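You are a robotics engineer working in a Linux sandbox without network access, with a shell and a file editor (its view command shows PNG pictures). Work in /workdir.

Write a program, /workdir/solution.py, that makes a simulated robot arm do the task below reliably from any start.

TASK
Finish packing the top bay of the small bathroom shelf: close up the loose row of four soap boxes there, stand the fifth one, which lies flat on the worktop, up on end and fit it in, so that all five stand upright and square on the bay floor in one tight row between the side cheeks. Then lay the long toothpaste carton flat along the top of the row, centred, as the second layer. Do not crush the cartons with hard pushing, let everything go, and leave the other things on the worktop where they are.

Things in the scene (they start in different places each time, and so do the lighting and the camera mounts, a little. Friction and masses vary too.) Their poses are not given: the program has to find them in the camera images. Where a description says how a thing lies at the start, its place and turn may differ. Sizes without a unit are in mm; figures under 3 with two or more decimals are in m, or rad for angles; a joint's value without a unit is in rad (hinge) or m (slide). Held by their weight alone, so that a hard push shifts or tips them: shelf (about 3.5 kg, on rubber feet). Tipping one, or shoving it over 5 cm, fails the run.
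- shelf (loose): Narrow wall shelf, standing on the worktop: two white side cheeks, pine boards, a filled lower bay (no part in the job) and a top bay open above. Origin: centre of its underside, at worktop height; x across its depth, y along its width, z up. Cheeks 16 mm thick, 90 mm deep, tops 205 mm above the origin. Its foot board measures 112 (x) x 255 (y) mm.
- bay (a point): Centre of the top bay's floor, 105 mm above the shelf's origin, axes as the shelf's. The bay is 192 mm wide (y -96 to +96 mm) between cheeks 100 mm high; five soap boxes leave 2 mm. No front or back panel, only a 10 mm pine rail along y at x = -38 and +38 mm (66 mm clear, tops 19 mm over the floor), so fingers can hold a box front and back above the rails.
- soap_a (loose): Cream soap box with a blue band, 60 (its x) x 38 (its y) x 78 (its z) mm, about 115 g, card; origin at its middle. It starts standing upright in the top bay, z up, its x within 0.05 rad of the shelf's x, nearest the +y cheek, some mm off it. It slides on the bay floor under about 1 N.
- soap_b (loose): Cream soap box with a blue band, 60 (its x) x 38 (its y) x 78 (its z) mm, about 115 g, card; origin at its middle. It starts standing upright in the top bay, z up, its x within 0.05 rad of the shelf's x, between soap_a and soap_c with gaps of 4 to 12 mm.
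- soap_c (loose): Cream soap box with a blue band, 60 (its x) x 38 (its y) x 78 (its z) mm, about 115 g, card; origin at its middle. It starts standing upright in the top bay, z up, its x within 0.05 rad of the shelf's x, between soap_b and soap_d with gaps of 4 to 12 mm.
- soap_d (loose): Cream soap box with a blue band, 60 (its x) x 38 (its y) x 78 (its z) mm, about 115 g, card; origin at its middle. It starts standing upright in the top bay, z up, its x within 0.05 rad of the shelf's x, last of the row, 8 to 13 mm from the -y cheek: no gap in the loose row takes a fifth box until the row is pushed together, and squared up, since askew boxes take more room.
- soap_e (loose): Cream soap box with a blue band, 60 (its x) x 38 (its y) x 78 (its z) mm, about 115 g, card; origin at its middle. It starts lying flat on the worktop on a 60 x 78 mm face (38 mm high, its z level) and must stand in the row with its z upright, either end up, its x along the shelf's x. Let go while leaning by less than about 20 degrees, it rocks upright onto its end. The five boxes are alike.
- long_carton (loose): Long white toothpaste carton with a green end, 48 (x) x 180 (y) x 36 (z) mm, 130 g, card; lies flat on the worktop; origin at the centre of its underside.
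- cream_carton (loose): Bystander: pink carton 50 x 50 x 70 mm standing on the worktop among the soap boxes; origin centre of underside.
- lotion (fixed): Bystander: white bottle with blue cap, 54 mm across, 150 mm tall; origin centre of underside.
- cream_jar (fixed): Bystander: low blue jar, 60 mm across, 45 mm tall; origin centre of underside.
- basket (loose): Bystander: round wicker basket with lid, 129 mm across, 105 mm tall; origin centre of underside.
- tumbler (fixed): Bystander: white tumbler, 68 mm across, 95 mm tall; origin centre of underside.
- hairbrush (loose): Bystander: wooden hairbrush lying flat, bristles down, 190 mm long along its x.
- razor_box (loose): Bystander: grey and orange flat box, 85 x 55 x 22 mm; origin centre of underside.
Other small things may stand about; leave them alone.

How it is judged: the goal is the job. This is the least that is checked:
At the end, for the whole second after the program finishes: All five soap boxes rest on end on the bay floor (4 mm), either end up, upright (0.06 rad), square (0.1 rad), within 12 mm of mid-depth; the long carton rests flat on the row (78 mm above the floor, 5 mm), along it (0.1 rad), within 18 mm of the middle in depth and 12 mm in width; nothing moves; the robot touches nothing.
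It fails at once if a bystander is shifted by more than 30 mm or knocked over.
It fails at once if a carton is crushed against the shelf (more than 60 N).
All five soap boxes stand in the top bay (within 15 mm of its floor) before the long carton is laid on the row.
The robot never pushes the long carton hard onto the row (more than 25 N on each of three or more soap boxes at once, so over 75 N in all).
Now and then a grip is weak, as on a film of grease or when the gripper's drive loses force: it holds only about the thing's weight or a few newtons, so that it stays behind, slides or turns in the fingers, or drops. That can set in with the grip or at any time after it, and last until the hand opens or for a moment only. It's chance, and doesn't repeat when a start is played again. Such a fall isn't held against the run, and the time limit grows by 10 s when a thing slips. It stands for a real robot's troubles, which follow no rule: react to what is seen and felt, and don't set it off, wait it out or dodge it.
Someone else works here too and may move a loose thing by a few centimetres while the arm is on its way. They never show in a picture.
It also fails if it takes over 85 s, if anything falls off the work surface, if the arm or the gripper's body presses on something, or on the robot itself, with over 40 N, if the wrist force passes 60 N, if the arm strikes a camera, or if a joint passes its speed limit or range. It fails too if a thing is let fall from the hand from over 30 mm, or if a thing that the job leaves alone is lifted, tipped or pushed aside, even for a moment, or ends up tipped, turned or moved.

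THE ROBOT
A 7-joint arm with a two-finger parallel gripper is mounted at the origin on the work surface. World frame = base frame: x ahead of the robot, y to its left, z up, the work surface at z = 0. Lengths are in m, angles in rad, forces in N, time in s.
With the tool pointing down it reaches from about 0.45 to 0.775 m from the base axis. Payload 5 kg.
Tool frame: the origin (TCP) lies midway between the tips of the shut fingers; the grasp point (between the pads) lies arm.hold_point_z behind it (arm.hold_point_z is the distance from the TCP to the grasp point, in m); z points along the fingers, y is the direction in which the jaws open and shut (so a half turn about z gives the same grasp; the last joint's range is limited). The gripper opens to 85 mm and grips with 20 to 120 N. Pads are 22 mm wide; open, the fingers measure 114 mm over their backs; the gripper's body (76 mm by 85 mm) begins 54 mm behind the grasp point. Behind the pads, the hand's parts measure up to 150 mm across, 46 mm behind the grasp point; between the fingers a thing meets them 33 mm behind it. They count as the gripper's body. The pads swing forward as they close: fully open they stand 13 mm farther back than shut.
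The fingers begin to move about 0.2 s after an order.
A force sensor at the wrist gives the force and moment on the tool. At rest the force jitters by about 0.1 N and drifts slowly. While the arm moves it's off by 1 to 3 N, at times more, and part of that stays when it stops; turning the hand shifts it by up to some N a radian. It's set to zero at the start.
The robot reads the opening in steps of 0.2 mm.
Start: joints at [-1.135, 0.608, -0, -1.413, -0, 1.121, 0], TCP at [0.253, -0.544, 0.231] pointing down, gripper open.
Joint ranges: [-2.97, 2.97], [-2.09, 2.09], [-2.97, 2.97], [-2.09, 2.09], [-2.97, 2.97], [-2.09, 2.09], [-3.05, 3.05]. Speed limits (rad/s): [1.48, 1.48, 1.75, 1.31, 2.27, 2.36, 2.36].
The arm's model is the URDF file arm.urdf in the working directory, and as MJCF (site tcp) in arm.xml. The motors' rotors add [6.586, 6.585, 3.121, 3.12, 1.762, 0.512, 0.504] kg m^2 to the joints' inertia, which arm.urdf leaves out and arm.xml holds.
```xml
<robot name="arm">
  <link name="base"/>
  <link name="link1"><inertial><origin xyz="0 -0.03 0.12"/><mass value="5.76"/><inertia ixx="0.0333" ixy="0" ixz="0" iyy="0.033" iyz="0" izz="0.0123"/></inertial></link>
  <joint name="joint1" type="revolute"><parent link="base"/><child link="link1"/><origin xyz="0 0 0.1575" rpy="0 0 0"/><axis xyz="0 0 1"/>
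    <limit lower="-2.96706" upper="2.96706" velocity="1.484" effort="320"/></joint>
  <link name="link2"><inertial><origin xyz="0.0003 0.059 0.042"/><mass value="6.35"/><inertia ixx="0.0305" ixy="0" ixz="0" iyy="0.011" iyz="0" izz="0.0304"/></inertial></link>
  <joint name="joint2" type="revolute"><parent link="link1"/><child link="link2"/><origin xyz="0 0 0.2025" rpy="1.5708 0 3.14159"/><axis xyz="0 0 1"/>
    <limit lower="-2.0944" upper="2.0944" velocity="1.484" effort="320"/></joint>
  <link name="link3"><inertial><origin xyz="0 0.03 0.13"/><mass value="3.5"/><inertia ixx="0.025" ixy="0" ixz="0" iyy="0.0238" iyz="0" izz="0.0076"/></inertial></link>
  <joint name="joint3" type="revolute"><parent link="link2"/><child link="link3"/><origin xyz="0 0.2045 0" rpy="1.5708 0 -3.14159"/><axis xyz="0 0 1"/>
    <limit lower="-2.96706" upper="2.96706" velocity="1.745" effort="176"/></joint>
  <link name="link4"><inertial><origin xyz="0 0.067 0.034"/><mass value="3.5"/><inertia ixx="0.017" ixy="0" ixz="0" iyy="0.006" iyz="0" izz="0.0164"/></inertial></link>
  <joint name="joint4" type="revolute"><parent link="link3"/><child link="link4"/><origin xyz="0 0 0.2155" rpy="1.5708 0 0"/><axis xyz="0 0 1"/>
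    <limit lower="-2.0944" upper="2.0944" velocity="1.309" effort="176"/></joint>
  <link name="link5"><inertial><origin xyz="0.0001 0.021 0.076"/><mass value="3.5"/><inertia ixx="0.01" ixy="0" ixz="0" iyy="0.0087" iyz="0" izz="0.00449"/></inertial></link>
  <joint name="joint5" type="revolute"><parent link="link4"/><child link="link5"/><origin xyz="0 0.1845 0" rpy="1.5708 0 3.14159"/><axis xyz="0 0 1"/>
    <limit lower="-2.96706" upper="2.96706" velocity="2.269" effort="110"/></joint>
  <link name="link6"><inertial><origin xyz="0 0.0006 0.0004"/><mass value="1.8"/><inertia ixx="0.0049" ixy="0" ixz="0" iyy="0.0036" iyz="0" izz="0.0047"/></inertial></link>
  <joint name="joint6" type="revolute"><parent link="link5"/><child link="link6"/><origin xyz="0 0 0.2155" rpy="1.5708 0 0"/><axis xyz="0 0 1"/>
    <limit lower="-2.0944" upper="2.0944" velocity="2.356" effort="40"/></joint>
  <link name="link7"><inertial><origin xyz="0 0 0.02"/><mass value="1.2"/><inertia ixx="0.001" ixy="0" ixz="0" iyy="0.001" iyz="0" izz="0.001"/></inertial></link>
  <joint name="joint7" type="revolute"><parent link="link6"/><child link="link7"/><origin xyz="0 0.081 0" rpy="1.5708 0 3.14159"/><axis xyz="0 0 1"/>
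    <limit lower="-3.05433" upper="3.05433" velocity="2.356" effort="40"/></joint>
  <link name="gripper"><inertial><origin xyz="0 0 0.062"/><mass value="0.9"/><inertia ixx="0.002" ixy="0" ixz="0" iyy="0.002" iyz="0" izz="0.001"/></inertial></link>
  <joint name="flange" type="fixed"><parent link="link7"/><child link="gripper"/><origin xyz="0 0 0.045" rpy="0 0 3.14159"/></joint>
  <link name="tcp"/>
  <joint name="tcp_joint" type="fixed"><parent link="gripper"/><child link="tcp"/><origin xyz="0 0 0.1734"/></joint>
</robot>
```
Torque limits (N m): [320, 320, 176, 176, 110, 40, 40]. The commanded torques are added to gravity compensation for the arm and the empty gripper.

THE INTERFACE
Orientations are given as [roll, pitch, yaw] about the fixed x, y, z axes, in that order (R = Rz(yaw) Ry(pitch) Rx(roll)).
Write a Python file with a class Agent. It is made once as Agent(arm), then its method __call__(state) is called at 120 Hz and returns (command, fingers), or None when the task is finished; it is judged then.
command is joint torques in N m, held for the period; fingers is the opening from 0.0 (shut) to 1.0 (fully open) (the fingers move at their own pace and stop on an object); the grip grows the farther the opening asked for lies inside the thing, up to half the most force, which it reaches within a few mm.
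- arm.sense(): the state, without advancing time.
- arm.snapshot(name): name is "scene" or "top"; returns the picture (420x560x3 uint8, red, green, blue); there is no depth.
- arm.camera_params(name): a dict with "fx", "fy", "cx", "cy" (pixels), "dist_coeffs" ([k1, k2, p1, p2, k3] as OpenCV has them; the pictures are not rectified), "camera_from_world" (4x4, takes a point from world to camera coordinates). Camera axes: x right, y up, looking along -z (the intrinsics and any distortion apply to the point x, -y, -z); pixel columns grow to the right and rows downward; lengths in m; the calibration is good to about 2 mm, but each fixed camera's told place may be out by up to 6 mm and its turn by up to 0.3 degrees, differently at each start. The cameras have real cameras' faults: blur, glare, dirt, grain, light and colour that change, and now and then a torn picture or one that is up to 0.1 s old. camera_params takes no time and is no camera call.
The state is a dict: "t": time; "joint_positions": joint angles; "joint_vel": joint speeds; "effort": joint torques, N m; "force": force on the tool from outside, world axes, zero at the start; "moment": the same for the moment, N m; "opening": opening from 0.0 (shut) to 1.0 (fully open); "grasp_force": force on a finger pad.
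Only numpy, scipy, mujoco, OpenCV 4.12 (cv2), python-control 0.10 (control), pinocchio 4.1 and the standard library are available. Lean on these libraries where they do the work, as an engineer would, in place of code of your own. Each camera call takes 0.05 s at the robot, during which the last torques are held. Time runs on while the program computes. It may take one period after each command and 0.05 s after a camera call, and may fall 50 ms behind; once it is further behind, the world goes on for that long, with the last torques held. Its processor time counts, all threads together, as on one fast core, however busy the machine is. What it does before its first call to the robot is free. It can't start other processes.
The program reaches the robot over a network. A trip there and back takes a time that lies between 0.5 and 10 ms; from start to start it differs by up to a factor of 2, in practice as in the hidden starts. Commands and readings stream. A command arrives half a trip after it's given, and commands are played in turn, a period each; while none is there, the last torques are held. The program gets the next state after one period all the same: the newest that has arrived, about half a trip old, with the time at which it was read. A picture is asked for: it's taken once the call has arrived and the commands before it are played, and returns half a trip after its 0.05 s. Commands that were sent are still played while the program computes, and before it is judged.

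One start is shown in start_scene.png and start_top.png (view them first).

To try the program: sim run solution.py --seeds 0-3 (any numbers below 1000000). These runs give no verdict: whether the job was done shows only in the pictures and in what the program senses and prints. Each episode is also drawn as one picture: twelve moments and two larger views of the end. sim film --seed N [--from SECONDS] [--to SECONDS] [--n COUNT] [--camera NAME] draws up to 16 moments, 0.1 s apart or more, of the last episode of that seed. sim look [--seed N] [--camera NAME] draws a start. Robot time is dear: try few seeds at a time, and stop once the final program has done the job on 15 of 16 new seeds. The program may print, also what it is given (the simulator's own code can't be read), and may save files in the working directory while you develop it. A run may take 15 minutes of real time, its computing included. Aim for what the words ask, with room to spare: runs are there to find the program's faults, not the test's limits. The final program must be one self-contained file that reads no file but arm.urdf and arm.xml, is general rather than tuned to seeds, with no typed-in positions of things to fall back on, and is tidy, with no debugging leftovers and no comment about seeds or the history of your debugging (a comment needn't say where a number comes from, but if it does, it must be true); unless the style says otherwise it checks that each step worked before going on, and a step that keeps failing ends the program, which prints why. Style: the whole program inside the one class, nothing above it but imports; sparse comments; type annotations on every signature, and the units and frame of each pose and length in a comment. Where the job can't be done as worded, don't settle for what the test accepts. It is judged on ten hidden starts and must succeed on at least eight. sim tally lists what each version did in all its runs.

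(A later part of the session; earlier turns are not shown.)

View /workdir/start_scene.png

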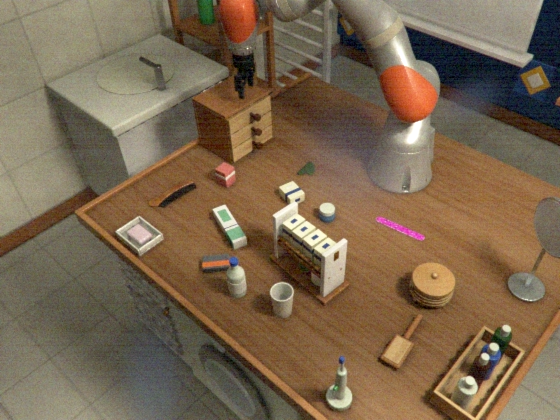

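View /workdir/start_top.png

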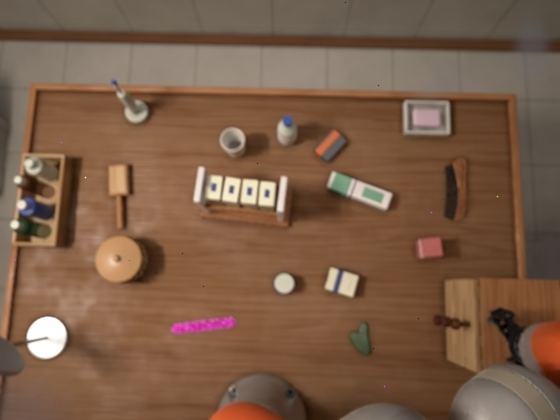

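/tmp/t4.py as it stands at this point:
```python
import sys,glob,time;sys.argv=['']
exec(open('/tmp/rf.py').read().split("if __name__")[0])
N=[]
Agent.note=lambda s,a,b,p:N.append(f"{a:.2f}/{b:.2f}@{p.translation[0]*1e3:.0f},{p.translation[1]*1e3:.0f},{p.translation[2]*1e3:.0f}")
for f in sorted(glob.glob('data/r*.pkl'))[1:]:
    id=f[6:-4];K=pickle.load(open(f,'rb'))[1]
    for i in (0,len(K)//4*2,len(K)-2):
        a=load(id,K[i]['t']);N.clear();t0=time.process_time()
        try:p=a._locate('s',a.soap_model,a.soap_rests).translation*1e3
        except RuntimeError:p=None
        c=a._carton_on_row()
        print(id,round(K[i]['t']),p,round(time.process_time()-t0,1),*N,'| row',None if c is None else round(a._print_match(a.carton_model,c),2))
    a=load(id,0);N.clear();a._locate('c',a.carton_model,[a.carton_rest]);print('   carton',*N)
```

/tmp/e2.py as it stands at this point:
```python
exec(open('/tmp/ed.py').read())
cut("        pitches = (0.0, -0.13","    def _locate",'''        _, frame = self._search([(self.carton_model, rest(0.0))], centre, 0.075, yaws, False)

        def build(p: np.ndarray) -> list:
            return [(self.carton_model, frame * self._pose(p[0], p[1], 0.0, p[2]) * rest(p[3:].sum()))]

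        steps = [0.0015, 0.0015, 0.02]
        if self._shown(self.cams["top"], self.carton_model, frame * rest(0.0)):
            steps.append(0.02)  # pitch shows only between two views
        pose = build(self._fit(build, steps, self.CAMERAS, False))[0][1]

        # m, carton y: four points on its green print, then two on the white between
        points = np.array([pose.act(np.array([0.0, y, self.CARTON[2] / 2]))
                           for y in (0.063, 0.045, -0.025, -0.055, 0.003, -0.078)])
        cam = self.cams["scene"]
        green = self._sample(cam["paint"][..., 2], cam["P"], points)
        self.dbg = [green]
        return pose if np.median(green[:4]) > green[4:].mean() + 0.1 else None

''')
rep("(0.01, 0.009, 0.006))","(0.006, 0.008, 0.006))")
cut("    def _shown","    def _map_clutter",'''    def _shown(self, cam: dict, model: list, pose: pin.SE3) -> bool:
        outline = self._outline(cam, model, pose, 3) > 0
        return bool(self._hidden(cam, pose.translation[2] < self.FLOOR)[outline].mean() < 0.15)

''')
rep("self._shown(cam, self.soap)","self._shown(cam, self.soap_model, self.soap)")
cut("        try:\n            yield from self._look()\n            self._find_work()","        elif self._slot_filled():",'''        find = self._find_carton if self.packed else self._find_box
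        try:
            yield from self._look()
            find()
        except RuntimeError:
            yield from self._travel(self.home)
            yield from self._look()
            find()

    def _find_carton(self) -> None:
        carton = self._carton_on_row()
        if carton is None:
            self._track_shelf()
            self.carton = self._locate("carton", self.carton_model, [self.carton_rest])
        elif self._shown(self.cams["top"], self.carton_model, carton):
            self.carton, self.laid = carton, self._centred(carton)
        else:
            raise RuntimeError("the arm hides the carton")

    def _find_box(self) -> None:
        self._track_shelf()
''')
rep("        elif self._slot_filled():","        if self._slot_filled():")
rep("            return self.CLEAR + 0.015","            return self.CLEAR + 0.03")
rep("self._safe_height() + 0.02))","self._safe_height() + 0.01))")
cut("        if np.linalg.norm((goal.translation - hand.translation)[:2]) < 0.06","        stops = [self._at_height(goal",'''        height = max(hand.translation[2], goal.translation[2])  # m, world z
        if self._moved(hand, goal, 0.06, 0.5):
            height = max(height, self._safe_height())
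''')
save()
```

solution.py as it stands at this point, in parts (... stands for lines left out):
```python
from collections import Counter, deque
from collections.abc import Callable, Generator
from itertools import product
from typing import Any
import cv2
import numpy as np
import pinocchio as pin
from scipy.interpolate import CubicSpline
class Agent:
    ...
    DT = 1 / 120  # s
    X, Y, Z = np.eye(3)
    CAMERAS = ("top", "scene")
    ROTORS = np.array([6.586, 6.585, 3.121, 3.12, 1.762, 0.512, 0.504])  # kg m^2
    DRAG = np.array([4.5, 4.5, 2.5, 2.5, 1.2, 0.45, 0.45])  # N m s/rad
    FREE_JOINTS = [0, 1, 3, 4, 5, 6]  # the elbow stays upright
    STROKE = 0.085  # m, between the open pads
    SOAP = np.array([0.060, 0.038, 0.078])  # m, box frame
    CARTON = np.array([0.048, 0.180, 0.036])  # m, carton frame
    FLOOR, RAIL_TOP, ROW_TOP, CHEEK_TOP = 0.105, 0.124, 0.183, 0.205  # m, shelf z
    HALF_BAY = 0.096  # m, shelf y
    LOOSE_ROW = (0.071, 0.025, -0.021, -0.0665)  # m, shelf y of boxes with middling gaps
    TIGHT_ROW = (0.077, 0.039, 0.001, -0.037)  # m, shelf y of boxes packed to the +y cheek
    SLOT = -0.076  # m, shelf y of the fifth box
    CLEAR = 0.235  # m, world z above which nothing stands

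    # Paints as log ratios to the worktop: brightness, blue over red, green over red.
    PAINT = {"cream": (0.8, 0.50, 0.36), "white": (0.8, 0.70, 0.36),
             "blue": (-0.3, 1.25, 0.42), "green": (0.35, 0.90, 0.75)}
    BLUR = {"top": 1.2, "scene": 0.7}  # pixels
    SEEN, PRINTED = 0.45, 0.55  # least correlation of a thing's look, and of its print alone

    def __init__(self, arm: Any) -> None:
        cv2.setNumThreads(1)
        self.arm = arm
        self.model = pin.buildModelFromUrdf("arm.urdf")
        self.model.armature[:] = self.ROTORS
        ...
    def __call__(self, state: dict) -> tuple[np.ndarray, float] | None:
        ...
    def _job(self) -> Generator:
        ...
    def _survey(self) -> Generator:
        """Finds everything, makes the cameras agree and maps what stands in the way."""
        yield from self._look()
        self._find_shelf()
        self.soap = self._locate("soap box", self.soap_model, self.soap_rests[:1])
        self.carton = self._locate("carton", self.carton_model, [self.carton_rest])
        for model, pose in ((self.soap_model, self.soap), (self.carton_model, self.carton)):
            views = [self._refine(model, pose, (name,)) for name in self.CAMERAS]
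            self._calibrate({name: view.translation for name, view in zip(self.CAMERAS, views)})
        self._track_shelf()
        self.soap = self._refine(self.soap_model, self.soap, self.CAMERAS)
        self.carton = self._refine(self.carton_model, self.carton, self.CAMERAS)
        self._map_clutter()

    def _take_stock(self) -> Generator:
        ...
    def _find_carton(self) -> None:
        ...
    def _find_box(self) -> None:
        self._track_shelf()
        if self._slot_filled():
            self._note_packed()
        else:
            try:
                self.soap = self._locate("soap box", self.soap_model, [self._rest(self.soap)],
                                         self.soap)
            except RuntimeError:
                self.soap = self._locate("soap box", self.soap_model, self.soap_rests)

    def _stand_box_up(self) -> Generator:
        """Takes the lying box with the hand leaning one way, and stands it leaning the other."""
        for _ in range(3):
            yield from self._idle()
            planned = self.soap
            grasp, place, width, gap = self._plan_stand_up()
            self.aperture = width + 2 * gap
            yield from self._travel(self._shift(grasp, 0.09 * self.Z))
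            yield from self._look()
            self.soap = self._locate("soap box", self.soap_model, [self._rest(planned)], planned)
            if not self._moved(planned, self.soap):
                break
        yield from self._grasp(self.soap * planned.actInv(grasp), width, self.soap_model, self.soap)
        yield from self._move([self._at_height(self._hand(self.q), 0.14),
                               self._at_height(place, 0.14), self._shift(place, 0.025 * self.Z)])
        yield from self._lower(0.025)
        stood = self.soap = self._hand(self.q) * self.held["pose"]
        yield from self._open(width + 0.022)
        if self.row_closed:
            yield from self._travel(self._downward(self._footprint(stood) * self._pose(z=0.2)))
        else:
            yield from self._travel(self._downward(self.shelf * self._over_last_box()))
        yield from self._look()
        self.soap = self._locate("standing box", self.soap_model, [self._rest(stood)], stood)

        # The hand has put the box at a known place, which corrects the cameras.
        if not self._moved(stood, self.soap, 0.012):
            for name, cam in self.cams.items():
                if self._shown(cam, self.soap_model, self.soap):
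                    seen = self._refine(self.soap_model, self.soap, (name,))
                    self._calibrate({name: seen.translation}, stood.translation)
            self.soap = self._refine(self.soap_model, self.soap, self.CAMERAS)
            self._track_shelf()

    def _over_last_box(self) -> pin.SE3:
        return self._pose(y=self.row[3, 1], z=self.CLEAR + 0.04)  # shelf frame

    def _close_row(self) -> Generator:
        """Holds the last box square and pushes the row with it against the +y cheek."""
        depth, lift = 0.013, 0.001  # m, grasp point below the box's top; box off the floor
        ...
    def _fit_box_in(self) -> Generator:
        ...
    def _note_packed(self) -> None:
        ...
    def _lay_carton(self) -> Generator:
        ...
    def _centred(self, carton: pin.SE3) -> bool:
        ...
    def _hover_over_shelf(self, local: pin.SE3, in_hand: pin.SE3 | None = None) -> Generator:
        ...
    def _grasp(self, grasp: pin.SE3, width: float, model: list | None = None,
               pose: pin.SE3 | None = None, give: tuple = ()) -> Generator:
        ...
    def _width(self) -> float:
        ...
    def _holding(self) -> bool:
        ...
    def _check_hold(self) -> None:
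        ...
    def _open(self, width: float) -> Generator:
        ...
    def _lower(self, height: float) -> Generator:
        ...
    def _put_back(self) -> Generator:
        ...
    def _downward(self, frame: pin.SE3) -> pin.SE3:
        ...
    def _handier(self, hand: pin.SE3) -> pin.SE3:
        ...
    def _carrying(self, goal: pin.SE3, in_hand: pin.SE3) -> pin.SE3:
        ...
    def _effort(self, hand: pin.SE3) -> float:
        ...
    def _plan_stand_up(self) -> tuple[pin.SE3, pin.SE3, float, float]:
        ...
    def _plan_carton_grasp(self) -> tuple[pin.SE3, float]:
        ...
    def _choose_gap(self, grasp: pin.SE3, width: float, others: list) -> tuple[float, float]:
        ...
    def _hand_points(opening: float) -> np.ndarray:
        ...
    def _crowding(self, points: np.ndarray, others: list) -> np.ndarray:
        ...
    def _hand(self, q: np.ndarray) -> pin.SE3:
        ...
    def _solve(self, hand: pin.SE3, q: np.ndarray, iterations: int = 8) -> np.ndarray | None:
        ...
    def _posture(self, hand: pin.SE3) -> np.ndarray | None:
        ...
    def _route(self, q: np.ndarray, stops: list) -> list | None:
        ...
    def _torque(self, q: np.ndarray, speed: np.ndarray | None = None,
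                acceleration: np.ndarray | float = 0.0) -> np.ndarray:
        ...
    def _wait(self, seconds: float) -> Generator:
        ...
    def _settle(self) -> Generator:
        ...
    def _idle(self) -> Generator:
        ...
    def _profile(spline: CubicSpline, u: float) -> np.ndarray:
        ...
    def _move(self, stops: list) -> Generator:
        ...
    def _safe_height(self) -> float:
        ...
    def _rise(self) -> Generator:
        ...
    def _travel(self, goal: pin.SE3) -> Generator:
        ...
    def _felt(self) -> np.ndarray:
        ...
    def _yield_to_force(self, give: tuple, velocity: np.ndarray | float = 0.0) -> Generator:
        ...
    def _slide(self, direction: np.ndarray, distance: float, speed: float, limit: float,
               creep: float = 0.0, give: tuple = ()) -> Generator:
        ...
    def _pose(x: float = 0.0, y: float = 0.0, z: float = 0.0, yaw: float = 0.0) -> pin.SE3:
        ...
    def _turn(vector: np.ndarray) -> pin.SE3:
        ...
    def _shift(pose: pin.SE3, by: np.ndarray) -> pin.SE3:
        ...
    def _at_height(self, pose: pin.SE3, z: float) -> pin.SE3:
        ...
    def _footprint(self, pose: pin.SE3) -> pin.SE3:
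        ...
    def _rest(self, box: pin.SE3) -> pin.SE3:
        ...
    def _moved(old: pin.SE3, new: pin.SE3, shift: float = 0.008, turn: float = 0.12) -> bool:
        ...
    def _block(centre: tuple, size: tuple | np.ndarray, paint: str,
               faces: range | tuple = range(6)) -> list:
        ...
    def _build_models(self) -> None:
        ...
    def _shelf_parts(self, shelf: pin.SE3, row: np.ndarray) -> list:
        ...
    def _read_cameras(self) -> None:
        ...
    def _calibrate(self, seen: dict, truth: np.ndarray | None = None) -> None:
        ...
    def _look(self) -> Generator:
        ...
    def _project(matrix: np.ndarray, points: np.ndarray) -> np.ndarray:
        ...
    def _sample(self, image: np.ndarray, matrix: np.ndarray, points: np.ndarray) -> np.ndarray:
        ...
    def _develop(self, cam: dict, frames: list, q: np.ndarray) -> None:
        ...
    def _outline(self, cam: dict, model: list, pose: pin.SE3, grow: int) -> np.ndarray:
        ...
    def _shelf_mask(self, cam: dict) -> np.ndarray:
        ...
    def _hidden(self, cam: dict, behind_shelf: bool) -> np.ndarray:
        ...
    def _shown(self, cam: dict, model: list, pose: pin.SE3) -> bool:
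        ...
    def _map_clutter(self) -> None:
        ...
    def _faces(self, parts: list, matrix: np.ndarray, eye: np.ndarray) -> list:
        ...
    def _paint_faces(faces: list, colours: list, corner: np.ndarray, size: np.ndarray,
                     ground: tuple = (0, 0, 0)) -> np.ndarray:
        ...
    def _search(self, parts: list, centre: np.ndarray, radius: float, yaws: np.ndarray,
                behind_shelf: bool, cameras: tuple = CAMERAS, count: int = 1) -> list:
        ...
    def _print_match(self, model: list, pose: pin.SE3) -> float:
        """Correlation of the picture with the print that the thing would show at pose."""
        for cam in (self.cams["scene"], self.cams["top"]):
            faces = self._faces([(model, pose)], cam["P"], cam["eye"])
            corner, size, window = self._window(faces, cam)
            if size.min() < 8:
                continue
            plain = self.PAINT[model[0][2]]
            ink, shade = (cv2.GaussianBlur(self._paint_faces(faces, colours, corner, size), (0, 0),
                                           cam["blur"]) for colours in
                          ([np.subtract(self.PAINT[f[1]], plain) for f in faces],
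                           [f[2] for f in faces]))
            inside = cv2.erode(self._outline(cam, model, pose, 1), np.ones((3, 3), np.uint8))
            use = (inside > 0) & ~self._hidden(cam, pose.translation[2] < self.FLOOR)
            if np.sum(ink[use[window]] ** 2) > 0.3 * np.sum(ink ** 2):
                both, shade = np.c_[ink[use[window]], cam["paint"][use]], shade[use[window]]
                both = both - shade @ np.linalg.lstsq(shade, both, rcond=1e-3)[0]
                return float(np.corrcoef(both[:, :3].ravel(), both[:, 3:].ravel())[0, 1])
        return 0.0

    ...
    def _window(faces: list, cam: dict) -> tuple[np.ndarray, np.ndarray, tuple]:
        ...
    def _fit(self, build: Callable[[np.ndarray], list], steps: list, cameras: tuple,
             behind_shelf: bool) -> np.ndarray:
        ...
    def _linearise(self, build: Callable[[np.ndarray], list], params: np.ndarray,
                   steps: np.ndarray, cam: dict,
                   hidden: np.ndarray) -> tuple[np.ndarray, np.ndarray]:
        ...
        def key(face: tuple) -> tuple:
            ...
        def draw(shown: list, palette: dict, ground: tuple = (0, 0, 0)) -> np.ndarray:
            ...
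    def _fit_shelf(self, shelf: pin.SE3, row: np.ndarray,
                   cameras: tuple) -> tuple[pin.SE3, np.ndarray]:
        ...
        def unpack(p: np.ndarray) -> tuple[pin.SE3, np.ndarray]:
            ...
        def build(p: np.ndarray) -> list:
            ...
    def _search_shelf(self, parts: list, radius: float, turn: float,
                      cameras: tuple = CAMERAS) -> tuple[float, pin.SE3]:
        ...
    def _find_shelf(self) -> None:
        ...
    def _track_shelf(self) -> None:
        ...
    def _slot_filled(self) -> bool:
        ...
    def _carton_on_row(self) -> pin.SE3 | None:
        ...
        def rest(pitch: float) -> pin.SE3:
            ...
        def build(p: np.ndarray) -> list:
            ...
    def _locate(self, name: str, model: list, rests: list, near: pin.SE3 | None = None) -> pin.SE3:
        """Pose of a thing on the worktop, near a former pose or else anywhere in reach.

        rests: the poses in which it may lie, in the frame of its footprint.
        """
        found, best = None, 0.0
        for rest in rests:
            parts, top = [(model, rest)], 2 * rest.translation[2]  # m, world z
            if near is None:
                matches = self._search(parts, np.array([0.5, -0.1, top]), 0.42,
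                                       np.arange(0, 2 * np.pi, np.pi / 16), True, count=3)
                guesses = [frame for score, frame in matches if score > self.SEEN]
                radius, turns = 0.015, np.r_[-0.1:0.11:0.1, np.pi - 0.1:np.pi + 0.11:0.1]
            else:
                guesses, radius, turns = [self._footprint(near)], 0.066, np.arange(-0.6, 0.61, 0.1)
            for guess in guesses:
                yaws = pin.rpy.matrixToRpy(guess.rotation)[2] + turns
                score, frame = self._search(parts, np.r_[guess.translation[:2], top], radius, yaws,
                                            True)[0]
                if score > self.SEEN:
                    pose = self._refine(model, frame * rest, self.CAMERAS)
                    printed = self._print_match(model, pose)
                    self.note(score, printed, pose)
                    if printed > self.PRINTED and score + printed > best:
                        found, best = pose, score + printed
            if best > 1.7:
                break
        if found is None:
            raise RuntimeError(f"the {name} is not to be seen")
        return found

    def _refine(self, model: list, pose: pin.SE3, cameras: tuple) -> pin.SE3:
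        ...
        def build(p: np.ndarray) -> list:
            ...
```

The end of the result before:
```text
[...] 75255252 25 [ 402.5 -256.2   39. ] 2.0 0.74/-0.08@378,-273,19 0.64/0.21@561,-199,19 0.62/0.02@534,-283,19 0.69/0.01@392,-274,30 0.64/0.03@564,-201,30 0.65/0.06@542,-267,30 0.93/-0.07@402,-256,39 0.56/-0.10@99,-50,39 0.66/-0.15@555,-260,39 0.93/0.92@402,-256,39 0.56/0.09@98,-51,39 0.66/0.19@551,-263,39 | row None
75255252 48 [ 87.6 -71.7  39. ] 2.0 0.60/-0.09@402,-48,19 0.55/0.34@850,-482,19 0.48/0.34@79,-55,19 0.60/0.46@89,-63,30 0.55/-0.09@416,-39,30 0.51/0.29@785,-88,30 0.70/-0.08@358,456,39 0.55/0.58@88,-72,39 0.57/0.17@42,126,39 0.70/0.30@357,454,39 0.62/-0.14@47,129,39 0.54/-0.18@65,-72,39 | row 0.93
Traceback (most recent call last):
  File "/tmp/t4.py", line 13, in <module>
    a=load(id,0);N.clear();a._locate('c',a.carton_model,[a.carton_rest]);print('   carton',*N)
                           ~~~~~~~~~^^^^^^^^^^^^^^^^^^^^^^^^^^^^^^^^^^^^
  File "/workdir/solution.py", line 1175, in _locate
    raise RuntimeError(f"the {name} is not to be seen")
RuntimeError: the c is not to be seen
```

```bash
cd /workdir; cat > /tmp/e4.py <<'E'
exec(open('/tmp/ed.py').read())
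rep('''        for cam in (self.cams["scene"], self.cams["top"]):
            faces = self._faces([(model, pose)], cam["P"], cam["eye"])
''','''        for name in ("scene", "top"):
            cam, seen = self.cams[name], self._refine(model, pose, (name,))
            faces = self._faces([(model, seen)], cam["P"], cam["eye"])
''')
rep("cv2.erode(self._outline(cam, model, pose, 1)","cv2.erode(self._outline(cam, model, seen, 1)")
rep("                guesses = [frame for score, frame in matches if score > self.SEEN]\n","                guesses = [frame for score, frame in matches\n                           if score > self.SEEN and 0.3 < np.linalg.norm(frame.translation) < 0.85]\n")
rep("0.45, 0.55  #","0.45, 0.62  #")
save()
E
python /tmp/e4.py; wc -l solution.py; grep -o "def [a-z_]*" solution.py | sort | uniq -d; OMP_NUM_THREADS=1 python /tmp/t4.py | sed -E 's/ [0-9.]+\/(-0\.[0-9]+|0\.[0-2][0-9])@[-0-9,]+//g'
```

```text
1189 solution.py
def build
75255252 0 [ 397.  -195.1   19. ] 0.6 0.83/0.96@397,-195,19 | row None
75255252 25 [ 402.5 -256.2   39. ] 2.0 0.93/0.92@402,-256,39 | row None
75255252 48 None 1.8 0.51/0.31@785,-88,30 | row 0.92
   carton 0.85/0.71@546,-233,18
75256813 0 [ 394.1 -145.4   19. ] 0.6 0.87/0.95@394,-145,19 | row None
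75256813 22 [ 455.4 -225.3   39. ] 1.9 0.71/0.32@586,-229,39 0.95/0.94@455,-225,39 | row None
75256813 46 None 1.8 | row 0.89
   carton 0.93/0.90@586,-305,18
90829066 0 [ 603.3 -278.3   19. ] 0.6 0.82/0.91@603,-278,19 | row None
90829066 23 [ 544.5 -419.3   39. ] 2.1 0.86/0.89@545,-419,39 0.57/0.32@405,-59,39 | row None
90829066 46 None 1.7 | row 0.86
   carton 0.78/0.89@466,-259,18
90836111 0 [ 604.2 -210.    19. ] 0.6 0.86/0.95@604,-210,19 | row None
90836111 23 [ 565.7 -145.1   39. ] 2.1 0.64/0.34@406,-329,30 0.94/0.92@566,-145,39 | row None
90836111 46 None 1.8 | row 0.84
   carton 0.88/0.86@411,-368,18
90836625 0 [ 509.4 -362.3   19. ] 0.6 0.87/0.93@509,-362,19 | row None
90836625 27 [ 437.4 -259.2   39. ] 1.9 0.61/0.70@451,-251,19 0.78/0.90@437,-259,39 | row None
90836625 36 [ 437.3 -259.1   39. ] 2.0 0.61/0.62@437,-265,19 0.77/0.90@437,-259,39 | row None
   carton 0.91/0.93@337,-294,18 0.66/0.93@336,-304,18
90838041 0 [ 442.3 -206.7   19. ] 0.6 0.82/0.94@442,-207,19 | row None
90838041 26 [ 520.3 -216.7   39. ] 1.5 0.92/0.92@520,-217,39 | row None
90838041 53 None 1.8 | row 0.86
   carton 0.83/0.91@547,-429,18
96906880 0 [ 436.5 -250.6   19. ] 0.7 0.92/0.91@437,-251,19 | row None
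96906880 23 [ 434.5 -250.1   39. ] 2.0 0.92/0.86@434,-250,39 | row None
96906880 44 None 1.8 | row 0.83
   carton 0.91/0.90@542,-313,18 0.71/0.91@546,-330,18
96961284 0 [ 436.5 -339.3   19. ] 0.7 0.82/0.93@437,-339,19 | row None
96961284 24 [ 435.7 -336.3   39. ] 1.9 0.72/0.78@448,-323,19 0.90/0.95@436,-336,39 | row None
96961284 48 None 1.9 | row 0.94
   carton 0.89/0.93@664,-222,18
```

```bash
cd /workdir; cat > /tmp/e5.py <<'E'
exec(open('/tmp/ed.py').read())
rep("                    self.note(score, printed, pose)\n","")
cut('''        else:
            try:
                self.soap = self._locate("soap box"''',"    def _stand_box_up",'''        elif not self._still_there():
            self.soap = self._locate("soap box", self.soap_model, self.soap_rests)

    def _still_there(self) -> bool:
        """Whether the fifth box is seen where it was last."""
        try:
            seen = self._locate("soap box", self.soap_model, [self._rest(self.soap)], self.soap)
        except RuntimeError:
            return False
        return not self._moved(self.soap, seen)

''')
cut("\n        # The hand has put the box at a known","    def _over_last_box",'''        if self._moved(stood, self.soap, 0.012):
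            self.soap = stood
            raise RuntimeError("the box is not where it was stood")

        # The hand has put the box at a known place, which corrects the cameras.
        for name, cam in self.cams.items():
            if self._shown(cam, self.soap_model, self.soap):
                seen = self._refine(self.soap_model, self.soap, (name,))
                self._calibrate({name: seen.translation}, stood.translation)
        self.soap = self._refine(self.soap_model, self.soap, self.CAMERAS)
        self._track_shelf()

''')
save()
E
python /tmp/e5.py
cat > drop_tail.py <<'E'

Dbg=Agent
class Agent(Dbg):
    """Forced drops: {grip number: trigger}"""
    def __init__(s,arm):
        super().__init__(arm); s.n=0; s.was=False; s.until=-1; s.plan=dict(PLAN); s.t0=0
    def __call__(s,st):
        r=super().__call__(st)
        if r is None: return r
        h=s.held is not None
        if h and not s.was: s.n+=1; s.t0=st['t']
        s.was=h
        if h and s.n in s.plan:
            k=s.plan[s.n]; p=s.shelf.actInv(s._hand(s.q).translation)
            if (k=='hover' and abs(p[0])<.002 and abs(p[1])<.08) or (k=='low' and abs(p[0])<.002 and abs(p[1])<.08 and p[2]<.275) or (not isinstance(k,str) and st['t']>s.t0+k):
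                s.plan.pop(s.n); s.until=st['t']+.1; s.P('FORCED DROP',k,p*1e3)
        return (r[0],1.0) if st['t']<s.until else r
E
cat > drop.sh <<'E'
(cat solution.py dbg_tail.py drop_tail.py; echo "PLAN=$1") > drop_$2.py; sim run drop_$2.py --seeds $2 > /tmp/drop_$2.txt
E
sh drop.sh "{3:'hover'}" 3; sh drop.sh "{1:1.6,4:1.3}" 8;  sh drop.sh "{3:'low',5:1.4}" 9; cat /tmp/drop_{3,8,9}.txt | grep -v -E "calib|\] shelf|slide"
```

```text
seed 3: ran (53.98 s, 10.6 s of it while the program computed)
  peaks (forces smoothed over 0.04 s; joint_speed as a share of its limit): {'wrist_N': 9.09, 'joint_speed': 0.7}; upsets: ['soap_e was moved 25 mm at 4.3 s']
  printed:
    id 19103357
    [0.2] loc soap box 0.65 0.93 [ 510.1 -361.9   19.  2186.1] 
    [0.2] loc carton 0.66 0.93 [ 337.4 -294.    18.   159.9] 
    [6.5] loc soap box 0.89 0.93 [ 497.1 -339.3   19.  2183.5] [-13.   21.7   0.    1.3]
    [7.7] loc soap box 0.76 0.92 [ 497.3 -339.5   19.  2185.6] [ 0.2 -0.3  0.   2.1]
    [9.8] grip 58.9 64 [ 0.1  0.1 -0.9]
    [18.4] loc standing box 0.79 0.89 [ 438.1 -262.2   39.  2184.7] [ 0.7 -3.  -0.1  1.2]
    [21.3] grip 58.7 65 [-0.7 -0.7  6.1]
    [26.6] locate fail standing box [0.8, 0.8, 0.8]
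    26.6 s, fit box in: the standing box is not to be seen
    [27.9] slot False [array([68.7, 66.5, 69. , 72.7,  6.1], dtype=float32), array([ 0.6, -6.6])]
    [27.9] locate fail soap box [0.8, 0.78, 0.79]
    [27.9] locate fail soap box [0.84, 0.82, 0.66]
    [33.2] slot False [array([69.6, 67.9, 70.1, 73.4,  4.9], dtype=float32), array([ 0.6, -6.7])]
    [33.2] loc soap box 0.74 0.91 [ 437.  -258.9   39.  2195.5] [-0.4  0.4  0.   5.8]
    [35.9] locate fail standing box [0.78, 0.74, 0.8]
    35.9 s, fit box in: the standing box is not to be seen
    [37.1] slot False [array([68.3, 66.2, 69.8, 72.6,  5.3], dtype=float32), array([ 0.5, -6.6])]
    [37.1] locate fail soap box [0.8, 0.78, 0.79]
    [37.1] locate fail soap box [0.84, 0.82, 0.66]
    [41.4] slot False [array([69.5, 65.9, 68. , 73.6,  5.1], dtype=float32), array([ 0.6, -6.7])]
    [41.4] loc soap box 0.74 0.91 [ 437.1 -258.9   39.  2193.2] [-0.4  0.5  0.   3.4]
    [44.1] locate fail standing box [0.78, 0.74, 0.8]
    44.1 s, fit box in: the standing box is not to be seen
    [45.3] slot False [array([68. , 66.4, 68.2, 72.5,  6.9], dtype=float32), array([ 0.6, -6.5])]
    [45.3] locate fail soap box [0.8, 0.78, 0.79]
    [45.3] locate fail soap box [0.84, 0.82, 0.66]
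    [49.6] slot False [array([69.2, 67.9, 67.9, 74. ,  1.4], dtype=float32), array([ 0.6, -6.5])]
    [49.6] loc soap box 0.74 0.91 [ 437.1 -258.9   39.  2193.3] [-0.3  0.4  0.   3.6]
    [52.4] locate fail standing box [0.78, 0.74, 0.8]
    52.4 s, fit box in: the standing box is not to be seen
    Giving up: the step 'fit box in' keeps failing.
seed 3 drawn, picture: /workdir/pics/film_23_3.png
1 run
seed 8: ran (33.84 s, 12.46 s of it while the program computed)
  peaks (forces smoothed over 0.04 s; joint_speed as a share of its limit): {'wrist_N': 3.87, 'joint_speed': 0.7}; upsets: ['soap_e was moved 16 mm at 4.1 s']
  printed:
    id 25035282
    [0.2] loc soap box 0.63 0.63 [ 447.1 -146.3   19.  2876.8] 
    [0.2] loc carton 0.67 0.9 [ 511.1 -386.3   18.  -362.2] 
    [4.7] locate fail soap box [0.67, 0.82, 0.73]
    4.7 s, stand box up: the soap box is not to be seen
    [6.0] slot False []
    [6.0] locate fail soap box [0.73, 0.75, 0.76]
    [6.0] locate fail soap box [0.79, 0.71, 0.67]
    [10.4] slot False []
    [10.4] loc soap box 0.78 0.63 [ 457.1 -131.9   19.  2877.7] [ 9.3 13.1  0.  -1.6]
    [10.4] loc soap box 0.56 0.64 [ 457.1 -131.9   19.  2876.5] 
    [15.5] locate fail soap box [0.63, 0.56, 0.71]
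    15.5 s, stand box up: the soap box is not to be seen
    [16.7] slot False []
    [16.7] locate fail soap box [0.71, 0.76, 0.73]
    [16.7] locate fail soap box [0.79, 0.66, 0.67]
    [21.0] slot False []
    [21.0] loc soap box 0.79 0.63 [ 457.2 -131.9   19.  2877.1] [ 0.2 -0.   0.   0.6]
    [23.8] locate fail soap box [0.82, 0.79, 0.71]
    23.8 s, stand box up: the soap box is not to be seen
    [25.0] slot False []
    [25.0] locate fail soap box [0.71, 0.76, 0.73]
    [25.0] locate fail soap box [0.79, 0.68, 0.67]
    [29.4] slot False []
    [29.4] loc soap box 0.79 0.64 [ 457.4 -132.    19.  2879.5] [ 0.3 -0.1  0.   3. ]
    [32.2] locate fail soap box [0.82, 0.79, 0.7]
    32.2 s, stand box up: the soap box is not to be seen
    Giving up: the step 'stand box up' keeps failing.
seed 8 drawn, picture: /workdir/pics/film_24_8.png
1 run
seed 9: ran (65.63 s, 10.63 s of it while the program computed)
  peaks (forces smoothed over 0.04 s; joint_speed as a share of its limit): {'wrist_N': 12.36, 'joint_speed': 0.7}; upsets: ['soap_e was moved 22 mm at 4.6 s']
  printed:
    id 29421948
    [0.2] loc soap box 0.6 0.94 [ 632.8 -290.6   19.  3066.2] 
    [0.2] loc carton 0.55 0.89 [ 466.1 -245.1   18.   125.5] 
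    [5.2] loc soap box 0.85 0.94 [ 612.1 -302.2   19.  3063.8] [-19.3 -10.9   0.   -3.9]
    [6.4] loc soap box 0.86 0.93 [ 612.1 -302.    19.  3062.8] [ 0.   0.2  0.  -1. ]
    [8.5] grip 58.9 64 [-0.2  0.1 -1.2]
    [15.8] loc standing box 0.81 0.91 [ 574.1 -275.8   39.  3065.2] [2.  6.7 5.2 1.3]
    [18.8] grip 58.7 65 [-0.4 -0.5  1.9]
    [19.8] WEAK 34
    [21.0] weak end 15
    22.1 s, close row: the row is not tight yet
    [22.9] slot False [array([55.2, 71.2, 87.1, 80.8, 14.6], dtype=float32), array([ 0.2, -6.5])]
    [22.9] loc soap box 0.81 0.91 [ 572.2 -282.2   39.  3086.7] [ 0.  -0.1  0.  23. ]
    [25.8] grip 58.7 64 [-0.2  0.1 -1.5]
    [25.8] FORCED DROP low [ -0.  -38.2 170.4]
    [26.1] WEAK 31
    [26.3] weak end 60
    [30.4] loc standing box 0.85 0.92 [ 572.4 -282.5   39.  3082.8] [ 0.2 -0.3  0.  19.1]
    [32.3] grip 58.5 66 [-1.  -0.2  6.5]
    [40.5] slot True [array([55.9, 71.4, 86.8, 80.7, 84.7], dtype=float32), array([-0. , -7.7])]
    [43.3] loc carton 0.72 0.86 [ 463.4 -251.4   18.   121.6] [-2.2 -6.1  0.  -4.4]
    [45.3] grip 46.7 62 [-0.1 -0.2 -1. ]
    [45.5] WEAK 48
    [46.7] FORCED DROP 1.4 [   2.5 -269.9  286.4]
    47.3 s, lay carton: the thing slipped out of the fingers
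    [47.3] weak end 0
    [48.1] locate fail carton [0.75, 0.69, 0.55]
    [52.1] locate fail carton [0.61, 0.55, 0.48]
    52.1 s, take stock: the carton is not to be seen
    [53.9] locate fail carton [0.62, 0.55, 0.52]
    [55.7] locate fail carton [0.55, 0.52, 0.49]
    55.7 s, take stock: the carton is not to be seen
    [57.6] locate fail carton [0.62, 0.55, 0.53]
    [59.4] locate fail carton [0.62, 0.55, 0.52]
    59.4 s, take stock: the carton is not to be seen
    [61.2] locate fail carton [0.62, 0.55, 0.5]
    [63.0] locate fail carton [0.62, 0.56, 0.53]
    63.0 s, take stock: the carton is not to be seen
    Giving up: the step 'take stock' keeps failing.
seed 9 drawn, picture: /workdir/pics/film_25_9.png
1 run
```

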